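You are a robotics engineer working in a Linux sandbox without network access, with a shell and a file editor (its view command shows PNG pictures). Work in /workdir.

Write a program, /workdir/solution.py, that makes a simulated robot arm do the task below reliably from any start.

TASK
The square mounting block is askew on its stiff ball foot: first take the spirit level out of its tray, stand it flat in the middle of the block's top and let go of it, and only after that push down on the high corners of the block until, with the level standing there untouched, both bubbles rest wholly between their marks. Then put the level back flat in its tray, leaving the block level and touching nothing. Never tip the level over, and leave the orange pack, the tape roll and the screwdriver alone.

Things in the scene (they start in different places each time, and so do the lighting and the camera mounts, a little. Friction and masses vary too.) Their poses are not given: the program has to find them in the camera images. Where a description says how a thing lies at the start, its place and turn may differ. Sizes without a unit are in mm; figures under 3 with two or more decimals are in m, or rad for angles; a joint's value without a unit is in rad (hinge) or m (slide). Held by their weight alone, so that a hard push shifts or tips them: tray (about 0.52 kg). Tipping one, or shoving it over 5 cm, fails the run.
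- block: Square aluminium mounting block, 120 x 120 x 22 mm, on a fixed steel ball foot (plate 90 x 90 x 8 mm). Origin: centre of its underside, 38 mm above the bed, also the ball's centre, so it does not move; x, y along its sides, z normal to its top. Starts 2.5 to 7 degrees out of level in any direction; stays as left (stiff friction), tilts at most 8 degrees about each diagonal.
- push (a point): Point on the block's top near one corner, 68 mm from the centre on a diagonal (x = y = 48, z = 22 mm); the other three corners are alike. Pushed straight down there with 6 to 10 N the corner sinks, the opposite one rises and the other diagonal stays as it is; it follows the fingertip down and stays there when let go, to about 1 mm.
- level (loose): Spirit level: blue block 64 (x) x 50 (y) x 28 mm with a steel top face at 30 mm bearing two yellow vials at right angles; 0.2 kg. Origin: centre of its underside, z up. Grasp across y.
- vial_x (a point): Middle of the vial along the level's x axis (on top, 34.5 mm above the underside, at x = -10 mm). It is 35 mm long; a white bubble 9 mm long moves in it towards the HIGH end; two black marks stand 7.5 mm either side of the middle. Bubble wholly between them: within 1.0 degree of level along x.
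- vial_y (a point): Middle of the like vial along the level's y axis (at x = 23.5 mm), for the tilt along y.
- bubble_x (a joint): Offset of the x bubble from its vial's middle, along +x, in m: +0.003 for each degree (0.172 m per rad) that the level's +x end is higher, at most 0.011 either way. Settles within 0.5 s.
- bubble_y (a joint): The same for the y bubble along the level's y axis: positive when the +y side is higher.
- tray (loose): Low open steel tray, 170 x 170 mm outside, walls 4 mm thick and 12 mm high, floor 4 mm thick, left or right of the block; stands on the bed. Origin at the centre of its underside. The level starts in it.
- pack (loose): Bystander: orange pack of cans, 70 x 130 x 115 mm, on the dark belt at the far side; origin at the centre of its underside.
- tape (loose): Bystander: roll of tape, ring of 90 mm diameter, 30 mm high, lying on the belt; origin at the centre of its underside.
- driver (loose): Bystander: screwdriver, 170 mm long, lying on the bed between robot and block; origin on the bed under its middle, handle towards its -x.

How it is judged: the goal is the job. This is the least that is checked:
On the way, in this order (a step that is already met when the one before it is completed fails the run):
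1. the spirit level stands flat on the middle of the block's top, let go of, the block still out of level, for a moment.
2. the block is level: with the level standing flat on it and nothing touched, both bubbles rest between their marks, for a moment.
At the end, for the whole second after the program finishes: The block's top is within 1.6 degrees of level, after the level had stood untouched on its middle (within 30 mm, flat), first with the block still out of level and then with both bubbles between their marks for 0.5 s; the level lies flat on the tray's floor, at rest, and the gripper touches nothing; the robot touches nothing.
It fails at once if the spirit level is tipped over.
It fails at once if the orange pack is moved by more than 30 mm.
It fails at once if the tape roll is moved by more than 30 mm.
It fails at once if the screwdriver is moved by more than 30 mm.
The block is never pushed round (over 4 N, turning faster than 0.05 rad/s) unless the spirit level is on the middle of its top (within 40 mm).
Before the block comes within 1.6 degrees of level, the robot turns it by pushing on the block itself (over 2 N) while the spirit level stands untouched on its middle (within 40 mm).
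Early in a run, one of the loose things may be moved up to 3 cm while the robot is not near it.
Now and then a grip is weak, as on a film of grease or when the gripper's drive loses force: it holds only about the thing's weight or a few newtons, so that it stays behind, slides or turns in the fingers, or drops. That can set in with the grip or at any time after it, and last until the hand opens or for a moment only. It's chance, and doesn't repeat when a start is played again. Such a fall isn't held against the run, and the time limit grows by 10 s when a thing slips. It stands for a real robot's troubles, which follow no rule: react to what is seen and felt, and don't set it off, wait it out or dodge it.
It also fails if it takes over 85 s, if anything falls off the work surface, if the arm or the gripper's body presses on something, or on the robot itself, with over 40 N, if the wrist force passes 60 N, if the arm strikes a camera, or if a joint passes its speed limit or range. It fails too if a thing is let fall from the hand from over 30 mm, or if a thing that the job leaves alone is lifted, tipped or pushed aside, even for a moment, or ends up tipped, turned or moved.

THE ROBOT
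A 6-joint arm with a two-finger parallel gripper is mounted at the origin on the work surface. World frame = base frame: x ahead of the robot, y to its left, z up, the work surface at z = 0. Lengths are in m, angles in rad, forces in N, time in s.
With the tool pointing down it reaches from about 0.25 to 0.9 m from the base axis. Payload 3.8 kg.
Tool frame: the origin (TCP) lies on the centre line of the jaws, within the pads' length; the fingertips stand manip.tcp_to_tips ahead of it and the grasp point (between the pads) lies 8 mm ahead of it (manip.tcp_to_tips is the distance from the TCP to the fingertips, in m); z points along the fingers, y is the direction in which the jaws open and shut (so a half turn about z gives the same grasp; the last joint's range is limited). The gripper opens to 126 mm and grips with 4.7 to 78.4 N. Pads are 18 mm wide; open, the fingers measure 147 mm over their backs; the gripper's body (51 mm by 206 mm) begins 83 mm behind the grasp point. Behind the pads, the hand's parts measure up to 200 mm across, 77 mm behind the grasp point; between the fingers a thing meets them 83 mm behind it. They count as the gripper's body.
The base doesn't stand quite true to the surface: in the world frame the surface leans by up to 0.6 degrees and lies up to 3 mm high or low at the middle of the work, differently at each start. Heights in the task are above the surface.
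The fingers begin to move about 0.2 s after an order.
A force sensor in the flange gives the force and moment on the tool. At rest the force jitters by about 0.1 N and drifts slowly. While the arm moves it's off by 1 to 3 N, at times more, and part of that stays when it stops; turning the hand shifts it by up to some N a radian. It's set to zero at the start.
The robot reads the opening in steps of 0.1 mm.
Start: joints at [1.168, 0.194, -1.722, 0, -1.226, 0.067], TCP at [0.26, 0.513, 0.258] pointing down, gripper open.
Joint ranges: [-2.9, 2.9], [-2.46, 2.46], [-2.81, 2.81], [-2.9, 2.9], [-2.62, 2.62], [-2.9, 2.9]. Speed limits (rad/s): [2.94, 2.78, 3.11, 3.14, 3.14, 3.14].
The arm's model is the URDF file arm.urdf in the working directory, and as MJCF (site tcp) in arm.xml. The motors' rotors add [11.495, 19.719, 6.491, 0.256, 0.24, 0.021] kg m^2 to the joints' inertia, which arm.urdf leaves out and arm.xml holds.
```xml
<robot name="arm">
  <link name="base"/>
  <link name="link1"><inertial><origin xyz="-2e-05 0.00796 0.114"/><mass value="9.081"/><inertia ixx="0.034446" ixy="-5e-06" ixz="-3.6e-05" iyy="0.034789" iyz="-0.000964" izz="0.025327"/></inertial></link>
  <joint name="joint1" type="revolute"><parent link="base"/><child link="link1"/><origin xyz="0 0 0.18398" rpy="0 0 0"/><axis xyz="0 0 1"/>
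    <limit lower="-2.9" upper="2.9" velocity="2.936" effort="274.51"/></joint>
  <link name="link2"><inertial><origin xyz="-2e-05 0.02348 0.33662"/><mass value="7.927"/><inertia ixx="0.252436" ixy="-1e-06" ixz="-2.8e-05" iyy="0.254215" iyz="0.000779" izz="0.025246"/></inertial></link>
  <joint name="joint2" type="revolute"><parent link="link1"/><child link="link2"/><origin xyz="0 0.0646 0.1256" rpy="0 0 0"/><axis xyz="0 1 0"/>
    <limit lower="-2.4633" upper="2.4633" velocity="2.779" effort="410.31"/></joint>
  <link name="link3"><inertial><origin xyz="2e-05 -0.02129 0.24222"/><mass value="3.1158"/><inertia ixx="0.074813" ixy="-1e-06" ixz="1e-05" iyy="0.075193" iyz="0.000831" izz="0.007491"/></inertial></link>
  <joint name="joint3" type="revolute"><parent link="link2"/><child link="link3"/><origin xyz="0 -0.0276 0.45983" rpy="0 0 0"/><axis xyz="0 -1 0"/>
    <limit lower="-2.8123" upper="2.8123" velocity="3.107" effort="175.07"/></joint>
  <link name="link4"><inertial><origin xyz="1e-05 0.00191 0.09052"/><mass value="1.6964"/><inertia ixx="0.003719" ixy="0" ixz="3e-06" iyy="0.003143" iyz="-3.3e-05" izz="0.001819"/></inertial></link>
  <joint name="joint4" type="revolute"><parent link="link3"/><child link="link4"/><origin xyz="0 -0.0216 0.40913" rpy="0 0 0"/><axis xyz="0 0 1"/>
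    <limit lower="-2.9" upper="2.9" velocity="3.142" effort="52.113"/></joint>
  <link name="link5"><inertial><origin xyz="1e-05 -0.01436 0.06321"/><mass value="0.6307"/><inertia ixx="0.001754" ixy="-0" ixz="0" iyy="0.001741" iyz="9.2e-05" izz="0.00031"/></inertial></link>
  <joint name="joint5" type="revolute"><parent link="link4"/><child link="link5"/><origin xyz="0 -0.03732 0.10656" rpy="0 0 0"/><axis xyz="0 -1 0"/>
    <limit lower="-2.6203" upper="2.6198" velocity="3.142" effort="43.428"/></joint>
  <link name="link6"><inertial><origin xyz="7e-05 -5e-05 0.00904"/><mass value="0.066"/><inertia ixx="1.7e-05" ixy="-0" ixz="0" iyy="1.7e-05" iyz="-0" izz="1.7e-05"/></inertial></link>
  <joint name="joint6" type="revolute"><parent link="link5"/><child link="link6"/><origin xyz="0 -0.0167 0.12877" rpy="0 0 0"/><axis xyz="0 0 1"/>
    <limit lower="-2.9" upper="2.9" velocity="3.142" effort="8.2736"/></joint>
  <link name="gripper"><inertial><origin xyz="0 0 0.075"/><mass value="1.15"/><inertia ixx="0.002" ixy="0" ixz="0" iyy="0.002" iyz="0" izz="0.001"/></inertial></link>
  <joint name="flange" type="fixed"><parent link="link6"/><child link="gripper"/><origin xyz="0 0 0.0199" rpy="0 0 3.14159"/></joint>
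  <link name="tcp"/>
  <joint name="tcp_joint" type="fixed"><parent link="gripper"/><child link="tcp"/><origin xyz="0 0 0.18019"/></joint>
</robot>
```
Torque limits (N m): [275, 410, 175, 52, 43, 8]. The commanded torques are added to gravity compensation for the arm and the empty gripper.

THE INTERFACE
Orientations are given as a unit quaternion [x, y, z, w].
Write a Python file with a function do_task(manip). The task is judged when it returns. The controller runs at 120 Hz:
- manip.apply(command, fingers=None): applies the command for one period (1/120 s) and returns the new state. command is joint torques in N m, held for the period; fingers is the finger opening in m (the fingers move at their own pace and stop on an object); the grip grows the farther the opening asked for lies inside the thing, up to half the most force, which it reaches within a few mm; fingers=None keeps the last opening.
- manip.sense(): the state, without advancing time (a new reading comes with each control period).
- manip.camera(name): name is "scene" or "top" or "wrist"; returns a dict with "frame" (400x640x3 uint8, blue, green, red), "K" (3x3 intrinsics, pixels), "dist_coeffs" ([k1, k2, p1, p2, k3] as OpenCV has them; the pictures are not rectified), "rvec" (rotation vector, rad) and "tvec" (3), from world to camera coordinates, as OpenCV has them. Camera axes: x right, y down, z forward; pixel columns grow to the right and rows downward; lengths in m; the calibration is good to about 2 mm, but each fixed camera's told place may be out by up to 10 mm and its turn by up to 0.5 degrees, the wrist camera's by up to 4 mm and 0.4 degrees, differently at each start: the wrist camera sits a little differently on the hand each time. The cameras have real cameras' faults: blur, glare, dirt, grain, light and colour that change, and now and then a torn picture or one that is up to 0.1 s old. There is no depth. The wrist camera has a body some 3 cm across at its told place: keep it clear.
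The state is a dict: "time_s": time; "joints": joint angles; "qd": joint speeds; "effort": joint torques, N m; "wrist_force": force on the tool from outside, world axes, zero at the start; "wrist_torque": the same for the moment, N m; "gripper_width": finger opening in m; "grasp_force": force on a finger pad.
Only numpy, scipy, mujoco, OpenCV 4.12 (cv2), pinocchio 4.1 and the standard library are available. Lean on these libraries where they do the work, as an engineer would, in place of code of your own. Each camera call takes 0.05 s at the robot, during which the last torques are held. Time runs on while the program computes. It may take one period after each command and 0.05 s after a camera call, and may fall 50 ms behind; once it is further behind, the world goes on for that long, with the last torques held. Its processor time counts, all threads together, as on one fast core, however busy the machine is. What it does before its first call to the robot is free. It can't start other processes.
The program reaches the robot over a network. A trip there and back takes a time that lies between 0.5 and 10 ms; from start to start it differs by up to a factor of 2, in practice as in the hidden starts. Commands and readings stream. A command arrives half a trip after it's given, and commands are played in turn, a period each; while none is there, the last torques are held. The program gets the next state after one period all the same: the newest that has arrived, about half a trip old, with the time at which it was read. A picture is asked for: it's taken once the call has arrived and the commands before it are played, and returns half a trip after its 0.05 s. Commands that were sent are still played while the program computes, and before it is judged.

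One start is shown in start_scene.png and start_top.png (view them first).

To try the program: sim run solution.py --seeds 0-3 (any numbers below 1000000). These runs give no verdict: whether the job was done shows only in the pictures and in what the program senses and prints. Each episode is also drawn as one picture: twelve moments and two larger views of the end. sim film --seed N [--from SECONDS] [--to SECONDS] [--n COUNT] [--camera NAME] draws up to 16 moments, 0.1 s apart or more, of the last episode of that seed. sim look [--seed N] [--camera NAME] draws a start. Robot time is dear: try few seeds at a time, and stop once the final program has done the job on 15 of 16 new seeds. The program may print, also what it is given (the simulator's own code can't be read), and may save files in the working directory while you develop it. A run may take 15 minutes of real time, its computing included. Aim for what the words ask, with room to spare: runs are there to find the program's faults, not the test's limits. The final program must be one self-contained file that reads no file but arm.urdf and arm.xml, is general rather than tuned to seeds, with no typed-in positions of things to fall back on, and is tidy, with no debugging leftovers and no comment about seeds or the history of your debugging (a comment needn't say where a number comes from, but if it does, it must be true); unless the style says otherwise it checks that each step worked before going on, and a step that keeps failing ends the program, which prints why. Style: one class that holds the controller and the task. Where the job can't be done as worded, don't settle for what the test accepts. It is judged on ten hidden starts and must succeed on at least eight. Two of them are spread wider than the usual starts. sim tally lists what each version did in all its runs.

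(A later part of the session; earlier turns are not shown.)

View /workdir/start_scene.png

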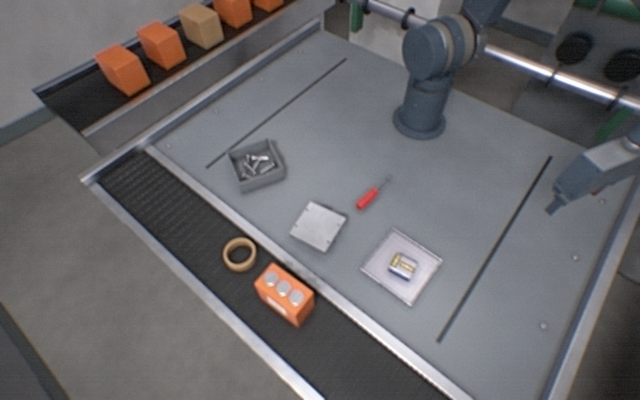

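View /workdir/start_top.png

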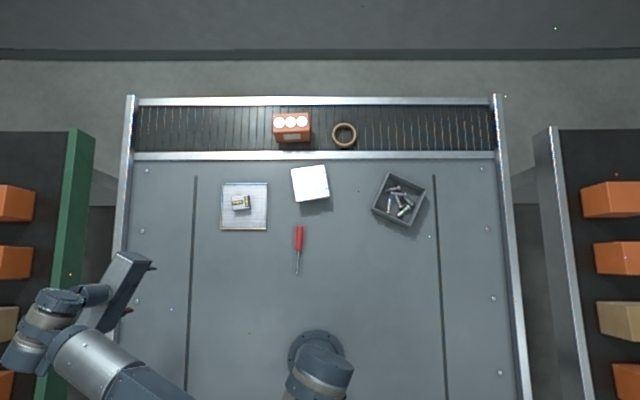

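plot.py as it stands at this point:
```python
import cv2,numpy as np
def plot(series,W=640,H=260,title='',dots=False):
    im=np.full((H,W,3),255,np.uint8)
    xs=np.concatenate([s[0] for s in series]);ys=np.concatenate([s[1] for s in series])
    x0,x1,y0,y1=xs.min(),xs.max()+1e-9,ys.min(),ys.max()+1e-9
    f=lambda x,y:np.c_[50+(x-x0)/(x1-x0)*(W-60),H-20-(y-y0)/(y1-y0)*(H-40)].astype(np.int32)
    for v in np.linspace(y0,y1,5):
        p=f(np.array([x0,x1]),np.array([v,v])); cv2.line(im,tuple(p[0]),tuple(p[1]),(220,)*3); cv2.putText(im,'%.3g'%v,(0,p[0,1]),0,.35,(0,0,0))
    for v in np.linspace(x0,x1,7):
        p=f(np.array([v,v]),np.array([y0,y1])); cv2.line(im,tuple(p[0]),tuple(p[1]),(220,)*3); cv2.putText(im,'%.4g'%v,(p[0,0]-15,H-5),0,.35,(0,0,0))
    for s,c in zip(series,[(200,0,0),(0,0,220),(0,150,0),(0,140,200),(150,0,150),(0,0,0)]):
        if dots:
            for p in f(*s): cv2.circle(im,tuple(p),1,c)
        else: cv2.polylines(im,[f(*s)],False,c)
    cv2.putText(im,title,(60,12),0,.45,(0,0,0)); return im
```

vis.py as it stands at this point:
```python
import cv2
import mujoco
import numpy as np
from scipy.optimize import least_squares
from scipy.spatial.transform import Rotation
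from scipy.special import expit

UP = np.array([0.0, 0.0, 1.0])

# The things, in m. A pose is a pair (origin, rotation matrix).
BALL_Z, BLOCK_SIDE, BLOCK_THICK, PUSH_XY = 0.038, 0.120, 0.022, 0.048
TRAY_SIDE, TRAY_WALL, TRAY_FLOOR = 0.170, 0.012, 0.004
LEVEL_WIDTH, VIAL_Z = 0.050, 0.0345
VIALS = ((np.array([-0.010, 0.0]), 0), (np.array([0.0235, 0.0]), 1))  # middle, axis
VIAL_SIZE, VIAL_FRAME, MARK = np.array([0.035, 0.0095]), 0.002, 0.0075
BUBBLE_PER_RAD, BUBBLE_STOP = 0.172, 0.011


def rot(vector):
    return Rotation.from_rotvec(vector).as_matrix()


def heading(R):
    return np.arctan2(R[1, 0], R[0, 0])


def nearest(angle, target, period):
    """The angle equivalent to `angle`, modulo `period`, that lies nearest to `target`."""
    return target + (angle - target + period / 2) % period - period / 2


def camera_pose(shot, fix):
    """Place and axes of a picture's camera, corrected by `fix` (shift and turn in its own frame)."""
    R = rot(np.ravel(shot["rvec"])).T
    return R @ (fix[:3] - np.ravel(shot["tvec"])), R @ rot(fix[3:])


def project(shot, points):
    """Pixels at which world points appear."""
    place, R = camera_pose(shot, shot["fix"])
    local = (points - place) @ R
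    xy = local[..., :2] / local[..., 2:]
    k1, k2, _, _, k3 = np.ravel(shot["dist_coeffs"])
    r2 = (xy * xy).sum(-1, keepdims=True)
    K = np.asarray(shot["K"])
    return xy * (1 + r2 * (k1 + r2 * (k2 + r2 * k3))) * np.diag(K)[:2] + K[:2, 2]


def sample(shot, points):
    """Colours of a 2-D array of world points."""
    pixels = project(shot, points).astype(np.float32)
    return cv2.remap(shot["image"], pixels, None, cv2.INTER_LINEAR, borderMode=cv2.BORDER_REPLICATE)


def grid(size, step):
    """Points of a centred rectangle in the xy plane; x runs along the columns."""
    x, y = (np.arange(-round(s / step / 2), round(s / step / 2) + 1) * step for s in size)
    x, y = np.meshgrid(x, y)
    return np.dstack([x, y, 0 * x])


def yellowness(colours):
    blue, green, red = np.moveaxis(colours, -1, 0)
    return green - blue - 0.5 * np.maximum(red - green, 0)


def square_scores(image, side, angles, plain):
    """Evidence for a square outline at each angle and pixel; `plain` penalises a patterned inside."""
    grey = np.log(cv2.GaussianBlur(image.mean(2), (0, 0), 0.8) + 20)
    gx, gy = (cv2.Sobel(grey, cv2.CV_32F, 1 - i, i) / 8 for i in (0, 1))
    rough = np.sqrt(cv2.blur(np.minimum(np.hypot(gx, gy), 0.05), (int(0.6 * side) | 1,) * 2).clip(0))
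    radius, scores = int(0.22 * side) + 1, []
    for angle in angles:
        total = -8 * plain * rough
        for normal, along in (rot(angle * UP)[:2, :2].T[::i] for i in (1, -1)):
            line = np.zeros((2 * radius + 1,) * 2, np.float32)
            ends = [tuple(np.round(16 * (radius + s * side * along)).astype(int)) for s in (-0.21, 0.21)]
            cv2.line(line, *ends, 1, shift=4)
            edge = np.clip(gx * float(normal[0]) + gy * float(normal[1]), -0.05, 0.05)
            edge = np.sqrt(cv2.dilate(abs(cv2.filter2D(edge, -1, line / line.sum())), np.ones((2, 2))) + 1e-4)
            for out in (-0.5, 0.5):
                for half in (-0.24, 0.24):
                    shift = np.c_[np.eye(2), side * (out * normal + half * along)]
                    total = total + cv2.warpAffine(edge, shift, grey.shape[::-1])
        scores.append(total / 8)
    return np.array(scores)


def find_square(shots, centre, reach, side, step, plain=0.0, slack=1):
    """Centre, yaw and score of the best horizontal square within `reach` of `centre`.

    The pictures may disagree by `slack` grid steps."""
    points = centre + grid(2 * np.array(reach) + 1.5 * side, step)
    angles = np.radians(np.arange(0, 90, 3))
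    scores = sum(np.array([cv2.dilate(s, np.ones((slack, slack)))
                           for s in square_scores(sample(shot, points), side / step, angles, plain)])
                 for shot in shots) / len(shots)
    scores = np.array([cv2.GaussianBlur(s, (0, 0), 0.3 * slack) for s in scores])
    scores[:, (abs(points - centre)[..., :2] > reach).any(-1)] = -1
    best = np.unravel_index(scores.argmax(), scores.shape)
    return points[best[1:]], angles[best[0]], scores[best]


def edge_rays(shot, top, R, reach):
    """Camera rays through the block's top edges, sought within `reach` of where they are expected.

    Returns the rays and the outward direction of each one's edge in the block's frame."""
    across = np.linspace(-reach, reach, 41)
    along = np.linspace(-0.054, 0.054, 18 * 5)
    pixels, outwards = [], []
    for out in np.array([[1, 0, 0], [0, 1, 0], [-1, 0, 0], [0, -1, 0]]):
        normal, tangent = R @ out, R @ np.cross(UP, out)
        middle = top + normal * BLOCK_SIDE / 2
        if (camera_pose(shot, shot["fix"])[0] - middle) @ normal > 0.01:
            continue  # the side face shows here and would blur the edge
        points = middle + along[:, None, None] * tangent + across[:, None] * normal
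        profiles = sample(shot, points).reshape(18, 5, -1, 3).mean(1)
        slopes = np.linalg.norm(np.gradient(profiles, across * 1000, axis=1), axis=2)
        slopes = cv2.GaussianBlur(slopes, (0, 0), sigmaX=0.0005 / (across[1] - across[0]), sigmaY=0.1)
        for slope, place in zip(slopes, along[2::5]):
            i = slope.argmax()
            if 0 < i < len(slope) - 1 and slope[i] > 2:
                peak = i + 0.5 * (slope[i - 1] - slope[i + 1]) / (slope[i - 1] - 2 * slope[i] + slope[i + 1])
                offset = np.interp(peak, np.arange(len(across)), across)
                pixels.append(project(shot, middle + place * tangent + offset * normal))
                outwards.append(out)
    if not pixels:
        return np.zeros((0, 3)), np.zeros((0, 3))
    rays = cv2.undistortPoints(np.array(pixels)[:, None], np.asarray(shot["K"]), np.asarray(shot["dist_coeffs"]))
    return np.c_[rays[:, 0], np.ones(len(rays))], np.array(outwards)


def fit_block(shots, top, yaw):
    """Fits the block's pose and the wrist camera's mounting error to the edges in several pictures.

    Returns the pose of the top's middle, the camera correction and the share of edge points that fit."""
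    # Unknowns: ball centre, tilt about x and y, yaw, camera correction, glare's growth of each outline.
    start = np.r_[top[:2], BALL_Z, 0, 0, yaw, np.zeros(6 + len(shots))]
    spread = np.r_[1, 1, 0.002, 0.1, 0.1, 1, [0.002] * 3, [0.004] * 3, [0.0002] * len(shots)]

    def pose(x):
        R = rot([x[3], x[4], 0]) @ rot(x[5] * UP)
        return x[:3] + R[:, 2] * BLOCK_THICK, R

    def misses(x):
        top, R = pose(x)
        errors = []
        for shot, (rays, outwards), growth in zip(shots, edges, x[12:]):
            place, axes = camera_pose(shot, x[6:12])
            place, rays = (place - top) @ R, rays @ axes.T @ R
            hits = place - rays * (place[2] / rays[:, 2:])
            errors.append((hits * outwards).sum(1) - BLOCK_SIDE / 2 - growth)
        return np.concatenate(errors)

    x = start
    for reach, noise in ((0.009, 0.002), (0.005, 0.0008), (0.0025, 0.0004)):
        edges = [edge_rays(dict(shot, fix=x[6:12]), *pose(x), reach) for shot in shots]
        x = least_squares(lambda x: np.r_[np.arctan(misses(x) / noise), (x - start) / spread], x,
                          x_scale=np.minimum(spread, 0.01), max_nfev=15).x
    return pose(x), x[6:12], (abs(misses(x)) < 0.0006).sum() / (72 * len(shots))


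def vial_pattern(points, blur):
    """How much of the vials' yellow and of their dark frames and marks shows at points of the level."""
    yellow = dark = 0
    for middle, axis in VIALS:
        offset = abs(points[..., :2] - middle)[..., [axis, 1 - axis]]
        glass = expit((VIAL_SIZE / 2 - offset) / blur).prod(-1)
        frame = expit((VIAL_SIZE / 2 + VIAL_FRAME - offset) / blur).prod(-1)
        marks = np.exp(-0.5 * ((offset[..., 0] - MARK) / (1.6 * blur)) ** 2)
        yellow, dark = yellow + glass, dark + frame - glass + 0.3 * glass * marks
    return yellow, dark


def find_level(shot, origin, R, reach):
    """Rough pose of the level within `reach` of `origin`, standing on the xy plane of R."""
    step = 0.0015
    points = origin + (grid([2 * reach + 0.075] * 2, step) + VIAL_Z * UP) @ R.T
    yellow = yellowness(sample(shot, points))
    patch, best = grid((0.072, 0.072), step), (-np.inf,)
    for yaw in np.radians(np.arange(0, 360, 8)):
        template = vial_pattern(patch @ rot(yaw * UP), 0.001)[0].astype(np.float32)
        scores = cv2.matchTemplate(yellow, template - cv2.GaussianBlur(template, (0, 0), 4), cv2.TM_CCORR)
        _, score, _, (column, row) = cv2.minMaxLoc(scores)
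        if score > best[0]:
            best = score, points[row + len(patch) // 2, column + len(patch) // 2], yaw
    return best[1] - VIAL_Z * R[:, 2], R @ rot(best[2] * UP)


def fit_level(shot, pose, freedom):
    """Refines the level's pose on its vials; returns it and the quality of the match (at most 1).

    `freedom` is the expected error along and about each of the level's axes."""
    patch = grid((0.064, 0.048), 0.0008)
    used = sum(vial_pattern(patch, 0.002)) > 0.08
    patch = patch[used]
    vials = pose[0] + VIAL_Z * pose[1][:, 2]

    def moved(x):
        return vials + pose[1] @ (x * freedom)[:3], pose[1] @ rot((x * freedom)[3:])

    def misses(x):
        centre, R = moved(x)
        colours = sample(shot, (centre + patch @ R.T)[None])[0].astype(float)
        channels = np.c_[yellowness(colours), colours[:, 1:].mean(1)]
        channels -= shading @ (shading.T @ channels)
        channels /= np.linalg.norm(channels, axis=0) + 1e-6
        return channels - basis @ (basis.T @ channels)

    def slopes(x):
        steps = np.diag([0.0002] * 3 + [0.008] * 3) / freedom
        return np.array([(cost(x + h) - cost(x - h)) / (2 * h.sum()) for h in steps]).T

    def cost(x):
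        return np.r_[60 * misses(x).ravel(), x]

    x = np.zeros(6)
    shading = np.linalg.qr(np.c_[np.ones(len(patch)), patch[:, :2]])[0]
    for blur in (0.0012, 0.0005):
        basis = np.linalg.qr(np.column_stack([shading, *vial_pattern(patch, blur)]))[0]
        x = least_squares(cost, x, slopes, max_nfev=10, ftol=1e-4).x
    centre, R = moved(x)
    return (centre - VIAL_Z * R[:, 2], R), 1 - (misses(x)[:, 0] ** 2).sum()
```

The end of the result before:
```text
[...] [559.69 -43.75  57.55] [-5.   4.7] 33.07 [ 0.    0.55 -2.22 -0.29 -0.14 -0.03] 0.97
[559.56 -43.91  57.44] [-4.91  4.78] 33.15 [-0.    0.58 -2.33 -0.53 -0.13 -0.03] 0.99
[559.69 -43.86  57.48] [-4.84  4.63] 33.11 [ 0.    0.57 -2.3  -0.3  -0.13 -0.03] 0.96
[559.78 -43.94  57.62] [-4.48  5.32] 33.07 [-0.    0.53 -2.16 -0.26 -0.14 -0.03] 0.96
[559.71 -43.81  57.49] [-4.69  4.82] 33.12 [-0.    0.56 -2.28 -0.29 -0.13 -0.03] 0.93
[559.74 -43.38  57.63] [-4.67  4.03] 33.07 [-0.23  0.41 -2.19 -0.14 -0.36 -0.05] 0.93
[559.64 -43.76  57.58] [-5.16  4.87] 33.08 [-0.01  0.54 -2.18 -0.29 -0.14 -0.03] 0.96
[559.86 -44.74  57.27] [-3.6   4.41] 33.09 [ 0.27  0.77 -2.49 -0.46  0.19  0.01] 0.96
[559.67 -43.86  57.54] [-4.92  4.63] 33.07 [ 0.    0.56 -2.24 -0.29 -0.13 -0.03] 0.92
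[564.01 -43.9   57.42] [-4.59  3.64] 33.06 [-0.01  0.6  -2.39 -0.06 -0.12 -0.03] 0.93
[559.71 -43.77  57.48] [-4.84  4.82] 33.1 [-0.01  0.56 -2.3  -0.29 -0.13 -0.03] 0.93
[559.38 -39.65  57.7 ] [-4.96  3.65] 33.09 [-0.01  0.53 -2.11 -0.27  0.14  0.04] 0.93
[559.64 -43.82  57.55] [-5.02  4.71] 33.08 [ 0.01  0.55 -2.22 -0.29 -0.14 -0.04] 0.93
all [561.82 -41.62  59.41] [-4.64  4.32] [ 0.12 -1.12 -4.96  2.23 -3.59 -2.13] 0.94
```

```bash
cd /workdir; cat > t4.py <<'E'
import vis
from vis import *
import pickle,glob
np.set_printoptions(precision=2,suppress=True,linewidth=160)
D=[]
for f in sorted(glob.glob('d/p2_*')):
    P,L=pickle.load(open(f,'rb'))
    for c in P: c['image']=c['frame'].astype(np.float32); c['fix']=np.zeros(6)
    top,yaw,sc=find_square(P[2:5],P[2]['t'],(.03,.03),.12,.003,.5,3)
    (p,R),fix,q=fit_block(P[2:5],top,yaw)
    for c in P[5:]:
        c['fix']=fix; D.append((c,find_level(c,np.r_[c['t'][:2],.004],np.eye(3),.05)))
for l,w,fr in [(.035,.0095,.002),(.036,.0095,.002),(.037,.0095,.002),(.036,.0105,.002),(.036,.0105,.0015),(.036,.0095,.0015),(.036,.0085,.002)]:
    vis.VIAL_SIZE=np.array([l,w]);vis.VIAL_FRAME=fr
    r=[fit_level(c,po,np.array([.01,.01,.01,.002,.002,.2])) for c,po in D]
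    print(l,w,fr,np.array([x[0][0][2] for x in r])*1e3,np.mean([x[1] for x in r]).round(3))
E
python3 t4.py
cat > ls.py <<'E'
import mujoco,numpy as np,collections
class Fake:
    tcp_to_tips=.019
    def __init__(s,delay,scale=1):
        s.m=mujoco.MjModel.from_xml_path('arm.xml');m=s.m;m.opt.gravity[:]=0;m.opt.timestep=1/960;m.opt.noslip_iterations=5
        m.dof_frictionloss[:]=np.array([16.1,27.5,10.1,3.91,2.79,.525])*scale;m.dof_damping[:]=[24,30,9.2,1.6,1.1,.335];m.dof_solimp[:,:2]=.99;m.dof_solref[:,0]=.005
        s.d=mujoco.MjData(m);s.d.qpos[:]=[1.168,.194,-1.722,0,-1.226,.067];s.Q=collections.deque([np.zeros(6)]*delay);s.log=[]
    def sense(s):
        return dict(time_s=s.d.time,joints=s.d.qpos+np.random.randn(6)*1e-5,qd=s.d.qvel+np.random.randn(6)*8e-4,wrist_force=np.zeros(3),gripper_width=.126,grasp_force=0)
    def apply(s,t,f=None):
        s.Q.append(np.array(t));s.d.qfrc_applied[:]=s.Q.popleft();mujoco.mj_step(s.m,s.d,8);s.log.append(np.r_[s.d.time,s.d.site_xpos[0],s.d.qpos,s.d.qvel,t]);return s.sense()
E
```

```text
0.035 0.0095 0.002 [9.61 7.54 6.34 8.13 9.17 6.6  6.65 7.51 5.89 5.85 7.26 6.77 6.61 5.37 7.3  4.61] 0.87
0.036 0.0095 0.002 [6.38 5.74 4.31 6.14 6.39 4.94 4.44 5.53 2.97 4.   5.24 4.37 3.74 3.33 5.28 2.66] 0.873
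0.037 0.0095 0.002 [ 2.94  3.57  2.19  4.    3.09  2.76  2.31  3.41 -0.45  2.14  2.58  2.02  0.63  1.33  3.03  0.71] 0.867
0.036 0.0105 0.002 [4.1  4.08 2.8  4.2  4.07 2.93 2.4  3.39 0.9  2.78 3.9  3.11 1.95 1.9  3.75 1.18] 0.859
0.036 0.0105 0.0015 [5.51 5.35 4.14 5.3  5.1  4.32 3.76 4.9  2.57 4.03 5.78 4.61 3.42 3.16 4.84 2.59] 0.858
0.036 0.0095 0.0015 [7.65 6.76 5.5  7.28 6.7  5.99 5.57 6.44 3.96 5.04 6.48 5.62 4.91 4.43 6.17 3.86] 0.871
0.036 0.0085 0.002 [7.55 7.15 5.67 7.83 7.91 6.66 6.22 7.23 3.71 5.01 6.35 5.4  5.48 4.76 6.66 3.97] 0.866
```

```bash
cd /workdir; python3 - <<'E'
v=open('vis.py').read()
body=v[v.index('def rot('):]
head='''"""Levels a mounting block with a spirit level, then puts the level back in its tray.

The fixed cameras give rough places, the wrist camera gives exact poses and reads the bubbles, and
the wrist force finds every contact. Lengths are in m; a pose is a pair (origin, rotation matrix).
"""
import cv2
import mujoco
import numpy as np
from scipy.interpolate import CubicSpline
from scipy.optimize import least_squares
from scipy.spatial.transform import Rotation
from scipy.special import expit

UP = np.array([0.0, 0.0, 1.0])
FLIP = np.diag([1.0, -1.0, -1.0])  # from a frame with z up to the hand's, with z down

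# The things.
BALL_Z, BLOCK_SIDE, BLOCK_THICK, PUSH_XY = 0.038, 0.120, 0.022, 0.048
TRAY_SIDE, TRAY_WALL, TRAY_FLOOR = 0.170, 0.012, 0.004
LEVEL_SIZE, VIAL_Z = np.array([0.064, 0.050]), 0.0345
VIALS = ((np.array([-0.010, 0.0]), 0), (np.array([0.0235, 0.0]), 1))  # middle, axis
VIAL_SIZE, VIAL_FRAME = np.array([0.036, 0.0095]), 0.002  # as they appear in pictures
MARK, BUBBLE_PER_RAD, BUBBLE_STOP = 0.0075, 0.172, 0.011
BED_MIDDLE, BED_REACH = np.array([0.51, 0.0, 0.0]), (0.20, 0.58)  # the area that is searched

# The robot.
DT = 1 / 120
SPEED_LIMITS = np.array([2.94, 2.78, 3.11, 3.14, 3.14, 3.14])
DRY_FRICTION = np.array([16.1, 27.4, 10.1, 3.9, 2.79, 0.525])  # N m, measured
WET_FRICTION = np.array([24.0, 30.0, 9.2, 1.6, 1.1, 0.335])  # N m s, measured
BANDWIDTH = np.array([20.0, 20.0, 20.0, 24.0, 24.0, 30.0])  # rad/s
OPEN, TIP_SIZE = 0.126, np.array([0.018, 0.014])  # the latter with the fingers shut

# The job.
GRIP_HEIGHT = 0.012  # fingertips above the level's underside
FINGER_GAP = 0.014  # between each pad and the level, before gripping and after letting go
CREEP = 0.007  # m/s, when feeling for contact
SEATED = 0.007  # the level may stand this far from the block's middle
LEVEL_ENOUGH = np.radians(0.45)  # for each bubble; the marks allow 1 degree
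GOOD_MATCH = 0.55


'''
tail='''

def read_bubbles(shot, pose):
    """Slopes along the level's x and y axes, and how clearly the fainter bubble shows."""
    along = np.arange(-0.0155, 0.0156, 0.00025)
    places = np.arange(-BUBBLE_STOP, BUBBLE_STOP + 1e-6, 0.0001)
    shading = np.linalg.qr(np.vander(along, 3))[0]
    blobs = np.exp(-0.5 * ((along[:, None] - places) / 0.0023) ** 2)
    blobs -= shading @ (shading.T @ blobs)
    blobs /= np.linalg.norm(blobs, axis=0)
    slopes, clarity = [], []
    for middle, axis in VIALS:
        strip = grid((0.031, 0.003), 0.00025)[..., [axis, 1 - axis, 2]] + np.r_[middle, VIAL_Z]
        colours = sample(shot, pose[0] + strip @ pose[1].T).mean(0)
        whiteness = colours[:, 0] / (colours[:, 1:].mean(1) + 1)
        whiteness = whiteness - shading @ (shading.T @ whiteness)
        match = whiteness @ blobs / (np.linalg.norm(whiteness) + 1e-6)
        slopes.append(places[match.argmax()] / BUBBLE_PER_RAD)
        clarity.append(match.max())
    return np.array(slopes), min(clarity)


class LevellingJob:
    """The arm's controller and the task."""

    def __init__(self, manip):
        self.manip = manip
        self.model = mujoco.MjModel.from_xml_path("arm.xml")
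        self.model.opt.gravity[:] = 0  # the robot compensates gravity itself
        self.data = mujoco.MjData(self.model)
        self.state = manip.sense()
        self.target = np.array(self.state["joints"])
        self.integral = np.zeros(6)
        self.opening = OPEN
        self.forces = []  # upward force on the hand, period by period
        self.camera_fix = np.zeros(6)
        self.camera_offset = None  # the wrist camera's place in the hand's frame
        self.block = None  # pose of the middle of the block's top
        self.tray = None  # middle of the tray's floor
        self.level = None  # pose of the level where it was last seen standing
        self.grip = None  # pose of the level in the hand's frame
        self.touch_error = None  # felt minus seen height of the block

    # ---- Control. The hand's pose is that of the point between the fingertips. ----

    def hand_at(self, joints):
        self.data.qpos[:] = joints
        mujoco.mj_kinematics(self.model, self.data)
        R = self.data.site_xmat[0].reshape(3, 3).copy()
        return self.data.site_xpos[0] + self.manip.tcp_to_tips * R[:, 2], R

    def hand(self):
        return self.hand_at(self.state["joints"])

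    def solve(self, place, R, joints):
        """Joint angles near `joints` that give the hand this pose."""
        jacobian = np.zeros((6, 6))
        for _ in range(30):
            now, R_now = self.hand_at(joints)
            error = np.r_[place - now, cv2.Rodrigues(R @ R_now.T)[0].ravel()]
            if abs(error[:3]).max() < 1e-6 and abs(error[3:]).max() < 3e-5:
                if (abs(joints) < self.model.jnt_range[:, 1] - 0.05).all():
                    return joints
                break
            mujoco.mj_comPos(self.model, self.data)
            mujoco.mj_jac(self.model, self.data, jacobian[:3], jacobian[3:], now, self.model.nbody - 1)
            change = np.linalg.solve(jacobian, error)
            joints = joints + change * min(1, 0.3 / abs(change).max())
        raise RuntimeError(f"the hand cannot reach {place.round(3)}")

    def step(self, joints, speed=np.zeros(6), acceleration=np.zeros(6)):
        """One period of computed-torque control with friction compensation."""
        error = joints - DT * speed - self.state["joints"]
        self.integral = 0.99 * self.integral + 4 * DT * np.clip(error, -0.003, 0.003)
        self.data.qpos[:], self.data.qvel[:] = self.state["joints"], speed
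        self.data.qacc[:] = (acceleration + BANDWIDTH ** 2 * (error + self.integral)
                             + 1.6 * BANDWIDTH * (speed - self.state["qd"]))
        mujoco.mj_inverse(self.model, self.data)
        friction = 0.97 * DRY_FRICTION * np.tanh((speed + 4 * error) / 0.002) + WET_FRICTION * speed
        self.target = joints
        self.command(self.data.qfrc_inverse + friction)

    def command(self, torques):
        self.state = self.manip.apply(torques, self.opening)
        self.forces.append(self.state["wrist_force"][2])

    def wait(self, seconds):
        for _ in range(round(seconds / DT)):
            self.step(self.target)

    def path_to(self, place, R):
        """Joint spline over 0..1 that takes the hand along a straight line, and the line's length."""
        ends = []
        for p, axes in (self.hand_at(self.target), (place, R)):
            yaw = nearest(heading(axes), np.arctan2(p[1], p[0]), 2 * np.pi)
            ends.append(np.r_[p, yaw, Rotation.from_matrix(axes @ FLIP @ rot(-yaw * UP)).as_rotvec()])
        knots = [self.target]
        for x in np.linspace(*ends, 9)[1:]:
            knots.append(self.solve(x[:3], rot(x[4:]) @ rot(x[3] * UP) @ FLIP, knots[-1]))
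        return CubicSpline(np.linspace(0, 1, 9), knots), np.linalg.norm(ends[1][:3] - ends[0][:3])

    def move(self, place, R=None, acceleration=2.0, stop=None):
        """Minimum-jerk move; brakes and returns False as soon as `stop()` holds."""
        path, length = self.path_to(place, self.hand_at(self.target)[1] if R is None else R)
        turns = abs(path(np.linspace(0, 1, 17), 1)).max(0)
        duration = max(0.3, 1.875 * (turns / (0.75 * SPEED_LIMITS)).max(), np.sqrt(5.77 * turns.max() / 9),
                       np.sqrt(5.77 * length / acceleration))
        u, pace, stopped = 0.0, 1.0, False
        while u < 1 and pace > 0:
            stopped = stopped or (stop is not None and stop())
            s, ds = u ** 3 * (10 - 15 * u + 6 * u * u), 30 * (u * (1 - u)) ** 2 / duration
            dds = 60 * u * (1 - u) * (1 - 2 * u) / duration ** 2 * pace ** 2
            if stopped:
                braking = 4 / max(ds * length, 0.1)
                pace, dds = max(0.0, pace - braking * DT), dds - braking * ds
            self.step(path(s), path(s, 1) * ds * pace, path(s, 1) * dds + path(s, 2) * (ds * pace) ** 2)
            u += pace * DT / duration
        if not stopped:
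            self.target = path(1.0)
        return not stopped

    def creep(self, shift, force, speed=CREEP):
        """Slow straight move that ends early, returning True, if the upward force passes `force`."""
        place, R = self.hand_at(self.target)
        path, length = self.path_to(place + shift, R)
        s = ds = 0.0
        while s < 1:
            if np.mean(self.forces[-3:]) > force:
                return True
            ds = min(speed / length, ds + 0.1 * DT / length)
            s = min(1.0, s + ds * DT)
            self.step(path(s), path(s, 1) * ds)
        return False

    def tare(self):
        self.wait(0.15)
        return np.mean(self.forces[-10:])

    def descend(self, place, R=None):
        """Moves down through what should be free space; returns False if something is in the way."""
        limit = self.tare() + 7
        return self.move(place, R, acceleration=0.8, stop=lambda: np.mean(self.forces[-3:]) > limit)

    def rise(self, height, **options):
        place, _ = self.hand_at(self.target)
        return place[2] >= height or self.move(np.r_[place[:2], height], **options)

    def set_fingers(self, opening):
        """Orders an opening and waits until the fingers have reached it or stopped on something."""
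        self.opening = opening
        self.wait(0.3)
        for _ in range(20):
            width = self.state["gripper_width"]
            self.wait(0.06)
            if abs(self.state["gripper_width"] - width) < 0.0005:
                break

    def upright(self, yaw, place, period=np.pi / 2):
        """Hand pointing down at `yaw`, modulo `period`, with the last joint nearest its middle."""
        return rot(nearest(yaw, np.arctan2(place[1], place[0]), period) * UP) @ FLIP

    def clear_height(self):
        """Fingertip height that clears the level on the tilted block."""
        return self.block[0][2] + 0.055

    # ---- Seeing. ----

    def shoot(self, camera="wrist"):
        """A picture with the arm at rest; joint friction holds it while the picture is worked on."""
        self.command(np.zeros(6))
        shot = dict(self.manip.camera(camera))
        self.state = self.manip.sense()
        shot["image"] = shot["frame"].astype(np.float32)
        shot["fix"] = self.camera_fix if camera == "wrist" else np.zeros(6)
        return shot

    def look(self, point, height, R, aside=(0.0, 0.0)):
        """Brings the wrist camera `height` above `point`, shifted by `aside` in the hand's x and y."""
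        place = point + height * UP + R @ (np.r_[aside, 0] - self.camera_offset)
        self.move(place, R)
        self.wait(0.2)

    def fixed_shots(self):
        return [self.shoot(camera) for camera in ("top", "scene")]

    def yellow_spots(self, shots):
        """The likeliest places of the level in the fixed cameras' pictures, best first."""
        points = BED_MIDDLE + grid(2 * np.array(BED_REACH), 0.004) + (TRAY_FLOOR + VIAL_Z) * UP
        yellow = sum(yellowness(sample(shot, points)) for shot in shots)
        yellow = cv2.GaussianBlur(yellow, (0, 0), 2.5) - cv2.GaussianBlur(yellow, (0, 0), 7)
        spots = []
        for _ in range(3):
            spots.append(points[np.unravel_index(yellow.argmax(), yellow.shape)] - VIAL_Z * UP)
            yellow[np.linalg.norm(points - spots[-1], axis=2) < 0.12] = -np.inf
        return spots

    def measure_block(self, shots):
        """Finds the block roughly in the fixed cameras' pictures, then exactly with the wrist camera."""
        top, yaw, _ = find_square(shots, BED_MIDDLE + (BALL_Z + BLOCK_THICK) * UP, BED_REACH,
                                  BLOCK_SIDE, 0.004, plain=0.5, slack=5)
        for height in (0.26, 0.30):
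            R, views = self.upright(yaw, top), []
            for turn, lower in ((1, 0), (0, 0.04), (-1, 0)):
                self.look(top, height - lower, rot(turn * np.pi / 2 * UP) @ R, (0.012, 0))
                views += [self.shoot(), self.shoot()]
            top, yaw, _ = find_square(views[::2], top, (0.04, 0.04), BLOCK_SIDE, 0.003, plain=0.5, slack=3)
            block, fix, share = fit_block(views, top, yaw)
            self.report(f"block at {block[0].round(4)}, {np.degrees(np.arccos(block[1][2, 2])):.1f} deg "
                        f"out of level, edges fit {share:.2f}")
            if share > 0.5:
                self.block, self.camera_fix = block, fix
                return
        raise RuntimeError("the block's edges cannot be made out")

    def on_block(self, point, margin=0.0):
        return abs((point - self.block[0]) @ self.block[1])[:2].max() < BLOCK_SIDE / 2 + margin

    def spot_level(self, shot, near, reach):
        """Pose and match of the level standing within `reach` of `near`, on the block or below it."""
        supports = [(np.r_[near[:2], TRAY_FLOOR], np.eye(3))]
        if self.on_block(near, reach):
            top, R = self.block
            supports.append((near - R[:, 2] * ((near - top) @ R[:, 2]), R))
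        fits = [fit_level(shot, find_level(shot, *support, reach), [0.01, 0.01, 0.003, 0.01, 0.01, 0.2])
                for support in supports]
        return max(fits, key=lambda fit: fit[1])

    def search_level(self, places):
        """Looks for the level from high above each of the places in turn."""
        for place in places:
            self.rise(self.clear_height())
            self.look(np.r_[place[:2], 0], 0.37, self.upright(0, place), (0.025, 0))
            for _ in range(2):
                pose, match = self.spot_level(self.shoot(), place, 0.10)
                if match > GOOD_MATCH:
                    self.level = pose
                    return True
        return False

    def recover_level(self, place):
        """Finds the level after it has left the hand at `place`."""
        self.opening = OPEN
        if self.search_level([place]):
            return
        self.move(np.r_[0.7 * self.tray[:2], 0.25])
        self.wait(0.1)
        if not self.search_level(self.yellow_spots(self.fixed_shots())):
            raise RuntimeError("the level is lost, or no longer stands upright")

    def inspect_level(self):
        """Measures the level from close above; returns the slope (dz/dx, dz/dy) its bubbles show.

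        A result needs two pictures that agree; against glare and dirt it tries other viewpoints."""
        self.rise(self.clear_height())
        for aside in ((0, 0), (0.025, 0.02), (0.01, -0.03), (0.04, 0)):
            origin, R = self.level
            vial = origin + R @ np.r_[VIALS[0][0], VIAL_Z]
            height = max(0.2, self.clear_height() - vial[2] - self.camera_offset[2])
            self.look(vial, height, self.upright(heading(R), origin, np.pi), aside)
            readings = []
            for _ in range(3):
                shot = self.shoot()
                pose, match = self.spot_level(shot, origin, 0.04)
                if match < GOOD_MATCH:
                    continue
                self.level = pose
                slopes, clarity = read_bubbles(shot, pose)
                if clarity < 0.7:
                    continue
                for earlier, place in readings:
                    if abs(slopes - earlier).max() < 0.003 and np.linalg.norm(place - pose[0]) < 0.002:
                        return (slopes + earlier) / 2
                readings.append((slopes, pose[0]))
        raise RuntimeError("the level's vials cannot be read")

    def measure_tray(self):
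        """Finds the tray's middle, starting from where it was last known to be."""
        self.rise(self.clear_height())
        for _ in range(3):
            rim = np.r_[self.tray[:2], TRAY_WALL]
            self.look(rim, 0.36, self.upright(heading(self.hand()[1]), rim, np.pi), (0.025, 0))
            found, _, score = find_square([self.shoot(), self.shoot()], rim, (0.08, 0.08), TRAY_SIDE - 0.002, 0.003)
            if score > 0.14:
                self.tray = np.r_[found[:2], self.tray[2]]
                self.report(f"tray at {self.tray.round(3)}, outline {score:.2f}")
                if np.linalg.norm(found - rim) < 0.05:
                    return
        raise RuntimeError("the tray cannot be made out")

    def held_level(self):
        """The level's pose in the hand's frame as the camera sees it, or None if it is not there."""
        for _ in range(3):
            shot = self.shoot()
            hand = self.hand()
            pose = find_level(shot, *compose(hand, self.grip), 0.025)
            pose, match = fit_level(shot, pose, [0.01, 0.01, 0.01, 0.01, 0.15, 0.2])
            if match > GOOD_MATCH:
                return compose(inverse(hand), pose)
        return None

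    # ---- Handling the level. ----

    def choose_grip(self):
        """Hand pose for gripping the level, and its width there; across y unless the block is in the way."""
        origin, R = self.level
        options = []
        for axis, shift in ((1, 0), (1, 0.014), (1, -0.014), (0, 0), (0, 0.01), (0, -0.01)):
            yaw = nearest(heading(R) + (1 - axis) * np.pi / 2, np.arctan2(origin[1], origin[0]), np.pi)
            hand = R @ rot((yaw - heading(R)) * UP) @ FLIP
            place = origin + GRIP_HEIGHT * R[:, 2] + shift * R[:, 1 - axis]
            span = LEVEL_SIZE[axis] + 2 * FINGER_GAP + 0.04
            blocked = origin[2] < BALL_Z and sum(self.on_block(point, 0.005) for point in
                                                 place + grid((0.02, span), 0.01).reshape(-1, 3) @ hand.T)
            options.append((blocked, place, hand, LEVEL_SIZE[axis]))
        return min(options, key=lambda option: option[0])[1:]

    def dropped(self):
        return self.state["gripper_width"] < self.opening + 0.003

    def let_go(self):
        self.set_fingers(self.state["gripper_width"] + 2 * FINGER_GAP)
        place, R = self.hand_at(self.target)
        self.move(place - 0.035 * R[:, 2])

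    def pick_up(self):
        """Grips the level and lifts it a little; returns whether it came along."""
        place, R, width = self.choose_grip()
        self.opening = width + 2 * FINGER_GAP
        self.move(place - R[:, 2] * max(0.045, self.hand()[0][2] - place[2] - 0.01), R)
        if not self.descend(place):
            self.move(self.hand()[0] + 0.002 * UP)
            if self.hand()[0][2] > place[2] + 0.009:
                self.report("something stopped the fingers above the level")
                return False
        self.set_fingers(width - 0.008)
        if abs(self.state["gripper_width"] - width) > 0.004:
            self.report("the fingers did not close on the level")
            self.let_go()
            return False
        self.grip = compose(inverse(self.hand()), self.level)
        self.grip[0][1] = self.grip[1][1, 2] * -VIAL_Z * 0  # the jaws centre the level
        self.first_sight = self.held_level()
        self.move(place + 0.015 * UP, acceleration=0.6)
        self.wait(0.12)
        if not self.dropped() and self.slip() < 0.004:
            return True
        self.report("the level slipped as it was lifted")
        self.creep(-0.015 * UP, self.tare() + 3.5, speed=0.015)
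        self.let_go()
        return False

    def slip(self):
        """How far the level has moved in the fingers since the last look; updates the grip to match."""
        before, now = self.first_sight, self.held_level()
        if before is None or now is None:
            return np.inf
        vials = [origin + VIAL_Z * R[:, 2] for origin, R in (before, now)]
        slip = np.linalg.norm(vials[1] - vials[0])
        if slip > 0.002:
            self.grip, self.first_sight = compose(compose(now, inverse(before)), self.grip), now
        return slip

    def hand_for(self, origin, R, period):
        """Hand pose that stands the held level at `origin` on the plane R, its yaw modulo `period`."""
        yaw = heading(R @ self.grip[1].T)
        turn = nearest(yaw, np.arctan2(origin[1], origin[0]), period) - yaw
        return compose((origin, R @ rot(turn * UP)), inverse(self.grip))

    def carry(self, origin, R, period):
        """Carries the held level to a surface and stands it there; returns False if it fell on the way."""
        height = self.block[0][2] + 0.033 + GRIP_HEIGHT
        place, hand = self.hand_for(origin, R, period)
        gently = dict(acceleration=1.2, stop=self.dropped)
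        if not (self.rise(height, **gently) and self.move(np.r_[place[:2], height], hand, **gently)
                and self.move(place + 0.028 * UP, **gently)):
            return False
        self.wait(0.12)
        slip, margin = self.slip(), 0.006
        if slip > 0.002:
            self.report("the level has moved in the fingers")
            margin = 0.012 if np.isfinite(slip) else 0.022
            place, hand = self.hand_for(origin, R, period)
        if self.dropped():
            return False
        if self.descend(place + margin * UP, hand):
            if not self.creep(-(margin + 0.008) * UP, self.tare() + 3.5):
                self.report("no firm contact felt under the level")
        self.level = compose(self.hand(), self.grip)
        self.target = np.array(self.state["joints"])
        self.let_go()
        return True

    def transfer(self, origin, R, period, tolerance):
        """Moves the level until it stands near `origin`; returns its bubbles' slopes there."""
        for _ in range(5):
            if self.pick_up() and not self.carry(origin, R, period):
                self.report("the level fell from the fingers")
                place = self.hand()[0]
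                self.knocked |= self.on_block(place, 0.05)
                self.recover_level(place)
            slopes = self.inspect_level()
            offset = np.linalg.norm((self.level[0] - origin)[:2])
            if offset < tolerance:
                self.report(f"the level stands {1000 * offset:.1f} mm from the middle")
                return slopes
        raise RuntimeError("the level cannot be moved to its place")

    # ---- Levelling the block. ----

    def block_slope(self):
        normal = self.block[1][:, 2]
        return -normal[:2] / normal[2]

    def set_block_slope(self, slope):
        """Turns the known poses of the block, and of the level on it, about the ball."""
        top, R = self.block
        ball = top - BLOCK_THICK * R[:, 2]
        normal = np.r_[-slope, 1] / np.linalg.norm(np.r_[slope, 1])
        turn = rot(np.cross(R[:, 2], normal))
        self.block, self.level = (compose((ball - turn @ ball, turn), pose) for pose in (self.block, self.level))

    def note_bubbles(self, slopes):
        """Takes the block's slope from the bubbles; one at its stop only gives a lower bound."""
        axes = self.level[1][:2, :2]
        known = self.block_slope() @ axes
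        beyond = (abs(slopes) > 0.9 * BUBBLE_STOP / BUBBLE_PER_RAD) & (known * np.sign(slopes) > abs(slopes))
        self.report(f"bubbles show {np.degrees(slopes).round(2)} deg, expected {np.degrees(known).round(2)}")
        self.set_block_slope(np.linalg.solve(axes.T, np.where(beyond, known, slopes)))

    def touch_point(self, corner, hand):
        """Where the shut fingertips are when they rest on a corner of the block."""
        top, R = self.block
        return top + R @ corner + UP * (abs(self.block_slope() @ hand[:2, :2]) @ TIP_SIZE / 2)

    def push_corner(self, corner):
        """Pushes a high corner down until its diagonal is level."""
        hand = self.upright(heading(self.level[1]), self.block[0], np.pi)
        hand = rot((nearest(heading(self.block[1]), heading(hand), np.pi / 2)) * UP) @ FLIP
        start = self.touch_point(corner, hand)
        self.move(np.r_[start[:2], self.clear_height()], hand)
        if self.state["gripper_width"] > 0.003:
            self.set_fingers(0.0)
        margin = 0.007 if self.touch_error is None else self.touch_error + 0.004
        if not self.descend(start + margin * UP):
            raise RuntimeError("something is in the way above the block's corner")
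        rest = self.tare()
        if not self.creep(-0.016 * UP, rest + 3):
            raise RuntimeError("the block's corner was not felt")
        felt = self.hand()[0][2]
        self.touch_error = felt - start[2]
        diagonal = (self.block[1] @ corner)[:2] / np.linalg.norm(corner)
        slope = self.block_slope()
        self.set_block_slope(slope - diagonal * (slope @ diagonal))
        shift = self.touch_point(corner, hand) - start
        self.report(f"pushing a corner down by {-1000 * shift[2]:.1f} mm")
        shift[2] += felt - self.hand_at(self.target)[0][2] - SPRING_BACK
        if shift[2] < 0 and self.creep(shift, rest + 25):
            self.report("the corner resists")
        self.wait(0.15)
        self.rise(self.clear_height())

    def level_block(self, slopes):
        """Pushes high corners and reads the bubbles again, until both are well between their marks."""
        for _ in range(7):
            self.note_bubbles(slopes)
            if abs(slopes).max() < LEVEL_ENOUGH:
                return
            self.opening = 0.0
            for turn in range(2):
                corners = PUSH_XY * np.array([[1, 1, 0], [1, -1, 0], [-1, 1, 0], [-1, -1, 0]])
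                heights = corners @ self.block[1][2]
                if turn == 0 or heights.max() > 0.0004:
                    self.push_corner(corners[heights.argmax()])
            slopes = self.inspect_level()
        raise RuntimeError("the block does not come level")

    # ---- The task. ----

    def report(self, text):
        print(f"{self.state['time_s']:5.1f} s  {text}")

    def run(self):
        place, R = self.hand()
        self.camera_offset = (camera_pose(self.shoot(), self.camera_fix)[0] - place) @ R
        shots = self.fixed_shots()
        self.measure_block(shots)
        if not self.search_level(self.yellow_spots(shots)):
            raise RuntimeError("the level cannot be found")
        self.inspect_level()
        self.tray = self.level[0].copy()
        for _ in range(2):
            self.level_block(self.transfer(*self.block, np.pi / 2, SEATED))
            self.opening = OPEN
            self.measure_tray()
            self.level_block(self.inspect_level())
            self.knocked = False
            slopes = self.transfer(self.tray, rot(heading(self.level[1]) * UP), np.pi, 0.025)
            if not self.knocked:
                break
        if abs(slopes).max() > np.radians(2.5):
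            raise RuntimeError("the level does not lie flat in the tray")
        self.report("done: the block is level and the level is back in its tray")


def do_task(manip):
    job = LevellingJob(manip)
    try:
        job.run()
    except RuntimeError as error:
        job.report(f"stopped: {error}")
    job.wait(0.1)
    job.command(np.zeros(6))
'''
body=body.replace('def nearest(','''def compose(a, b):
    return a[0] + a[1] @ b[0], a[1] @ b[1]


def inverse(pose):
    return -pose[0] @ pose[1], pose[1].T


def nearest(''').replace('''    patch = grid((0.064, 0.048), 0.0008)
''','''    freedom = np.array(freedom)
    patch = grid((0.064, 0.048), 0.0008)
''')
tail=tail.replace("self.grip[0][1] = self.grip[1][1, 2] * -VIAL_Z * 0  #","self.grip[0][1] = 0  #").replace('first_sight','grip_seen')
tail=tail.replace("        self.touch_error = None  #","        self.grip_seen = None  # the same as the camera sees it, for noticing slips\n        self.knocked = False  # whether the level may have fallen onto the block\n        self.touch_error = None  #")
head=head.replace("SEATED =","SPRING_BACK = 0.0001  # of a corner when the fingers leave it\nSEATED =")
open('solution.py','w').write(head+body+tail)
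E
cat > t5.py <<'E'
from ls import *; import solution as S,cv2; from plot import plot
rows=[]
for delay,scale in ((0,1),(1,1),(2,1),(2,.85),(2,1.15)):
    f=Fake(delay,scale); j=S.LevellingJob(f); R=j.upright(.3,[.55,0])
    j.move(np.array([.55,0,.12]),R); j.wait(.2); e1=j.hand()[0]-[.55,0,.12]; n=len(f.log)
    j.descend(np.array([.55,0,.07])); j.tare(); e2=j.hand()[0]-[.55,0,.07]; j.creep(-.008*S.UP,5); j.wait(.4); e3=j.hand()[0]-[.55,0,.062]; j.rise(.1)
    t=f.d.time; j.move(np.array([.55,.3,.1]),stop=lambda:f.d.time>t+.4); j.wait(.3)
    L=np.array(f.log); print(delay,scale,np.round(np.r_[e1,e2,e3]*1e3,2),abs(L[:,10:16]).max(0).round(2))
    L=L[n:]; rows.append(np.hstack([plot([(L[1:,0],np.clip(np.diff(L[:,i])*120,-.02,.02)) for i in (1,2,3)]),plot([(L[:,0],L[:,16+i]/S.DRY_FRICTION[i]) for i in range(6)])]))
cv2.imwrite('m.png',np.vstack(rows))
E
python3 t5.py
cat > t6.py <<'E'
from solution import *
import pickle,glob
for f in sorted(glob.glob('d/p2_*')):
    P,L=pickle.load(open(f,'rb'))
    for c in P[5:]:
        c['image']=c['frame'].astype(np.float32); c['fix']=np.zeros(6)
        po,q=fit_level(c,find_level(c,np.r_[c['t'][:2],.004],np.eye(3),.1),[0.01, 0.01, 0.003, 0.01, 0.01, 0.2]); s,cl=read_bubbles(c,po); print(po[0].round(4),round(q,2),np.degrees(s).round(2),round(cl,2))
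E
python3 t6.py
```

View /workdir/m.png

```text
0 1 [-0.14 -0.41 -0.08  0.03 -0.2   0.29  0.02 -0.17  0.03] [1.73 0.55 0.71 0.   0.4  0.99]
1 1 [-0.15 -0.25 -0.02  0.04 -0.22  0.31  0.01 -0.16 -0.03] [1.73 0.55 0.71 0.   0.41 1.  ]
2 1 [-0.11 -0.12 -0.02 -0.01 -0.12  0.23 -0.01 -0.13 -0.1 ] [1.73 0.55 0.71 0.   0.42 1.01]
2 0.85 [ 0.06 -0.15 -0.03  0.14 -0.15  0.23 -0.27 -0.16 -0.2 ] [1.73 0.55 0.71 0.   0.41 1.  ]
2 1.15 [-0.28 -0.09 -0.01  0.09 -0.06  0.32 -0.1  -0.07 -0.  ] [1.73 0.55 0.71 0.   0.44 1.02]
[0.5458 0.2465 0.0066] 0.89 [0.07 0.23] 0.99
[0.546  0.2457 0.0064] 0.87 [0.1  0.17] 0.97
[0.5458 0.2453 0.0049] 0.87 [0.1  0.17] 0.98
[0.5466 0.2469 0.0074] 0.88 [-0.03  0.17] 0.98
[0.5252 0.2635 0.0041] 0.9 [-0.17  0.17] 0.99
[0.525  0.2638 0.0028] 0.89 [-0.17  0.1 ] 0.97
[0.5255 0.2637 0.0025] 0.89 [-0.13  0.13] 0.93
[0.5254 0.2641 0.0035] 0.89 [-0.2   0.03] 0.98
[ 0.4759 -0.1758  0.0042] 0.87 [-0.   -0.23] 0.98
[ 0.4764 -0.176   0.0053] 0.89 [-0.   -0.13] 0.94
[ 0.4768 -0.1762  0.0065] 0.78 [ 0.07 -0.13] 0.83
[ 0.4767 -0.1766  0.0058] 0.78 [ 0.07 -0.1 ] 0.88
[ 0.5123 -0.2455  0.003 ] 0.9 [-0.03 -0.17] 0.99
[ 0.5126 -0.245   0.0023] 0.88 [-0.  -0.2] 0.97
[ 0.5129 -0.2448  0.0037] 0.9 [-0.03 -0.1 ] 0.98
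[ 0.5134 -0.2449  0.0019] 0.9 [ 0.07 -0.2 ] 0.98
```

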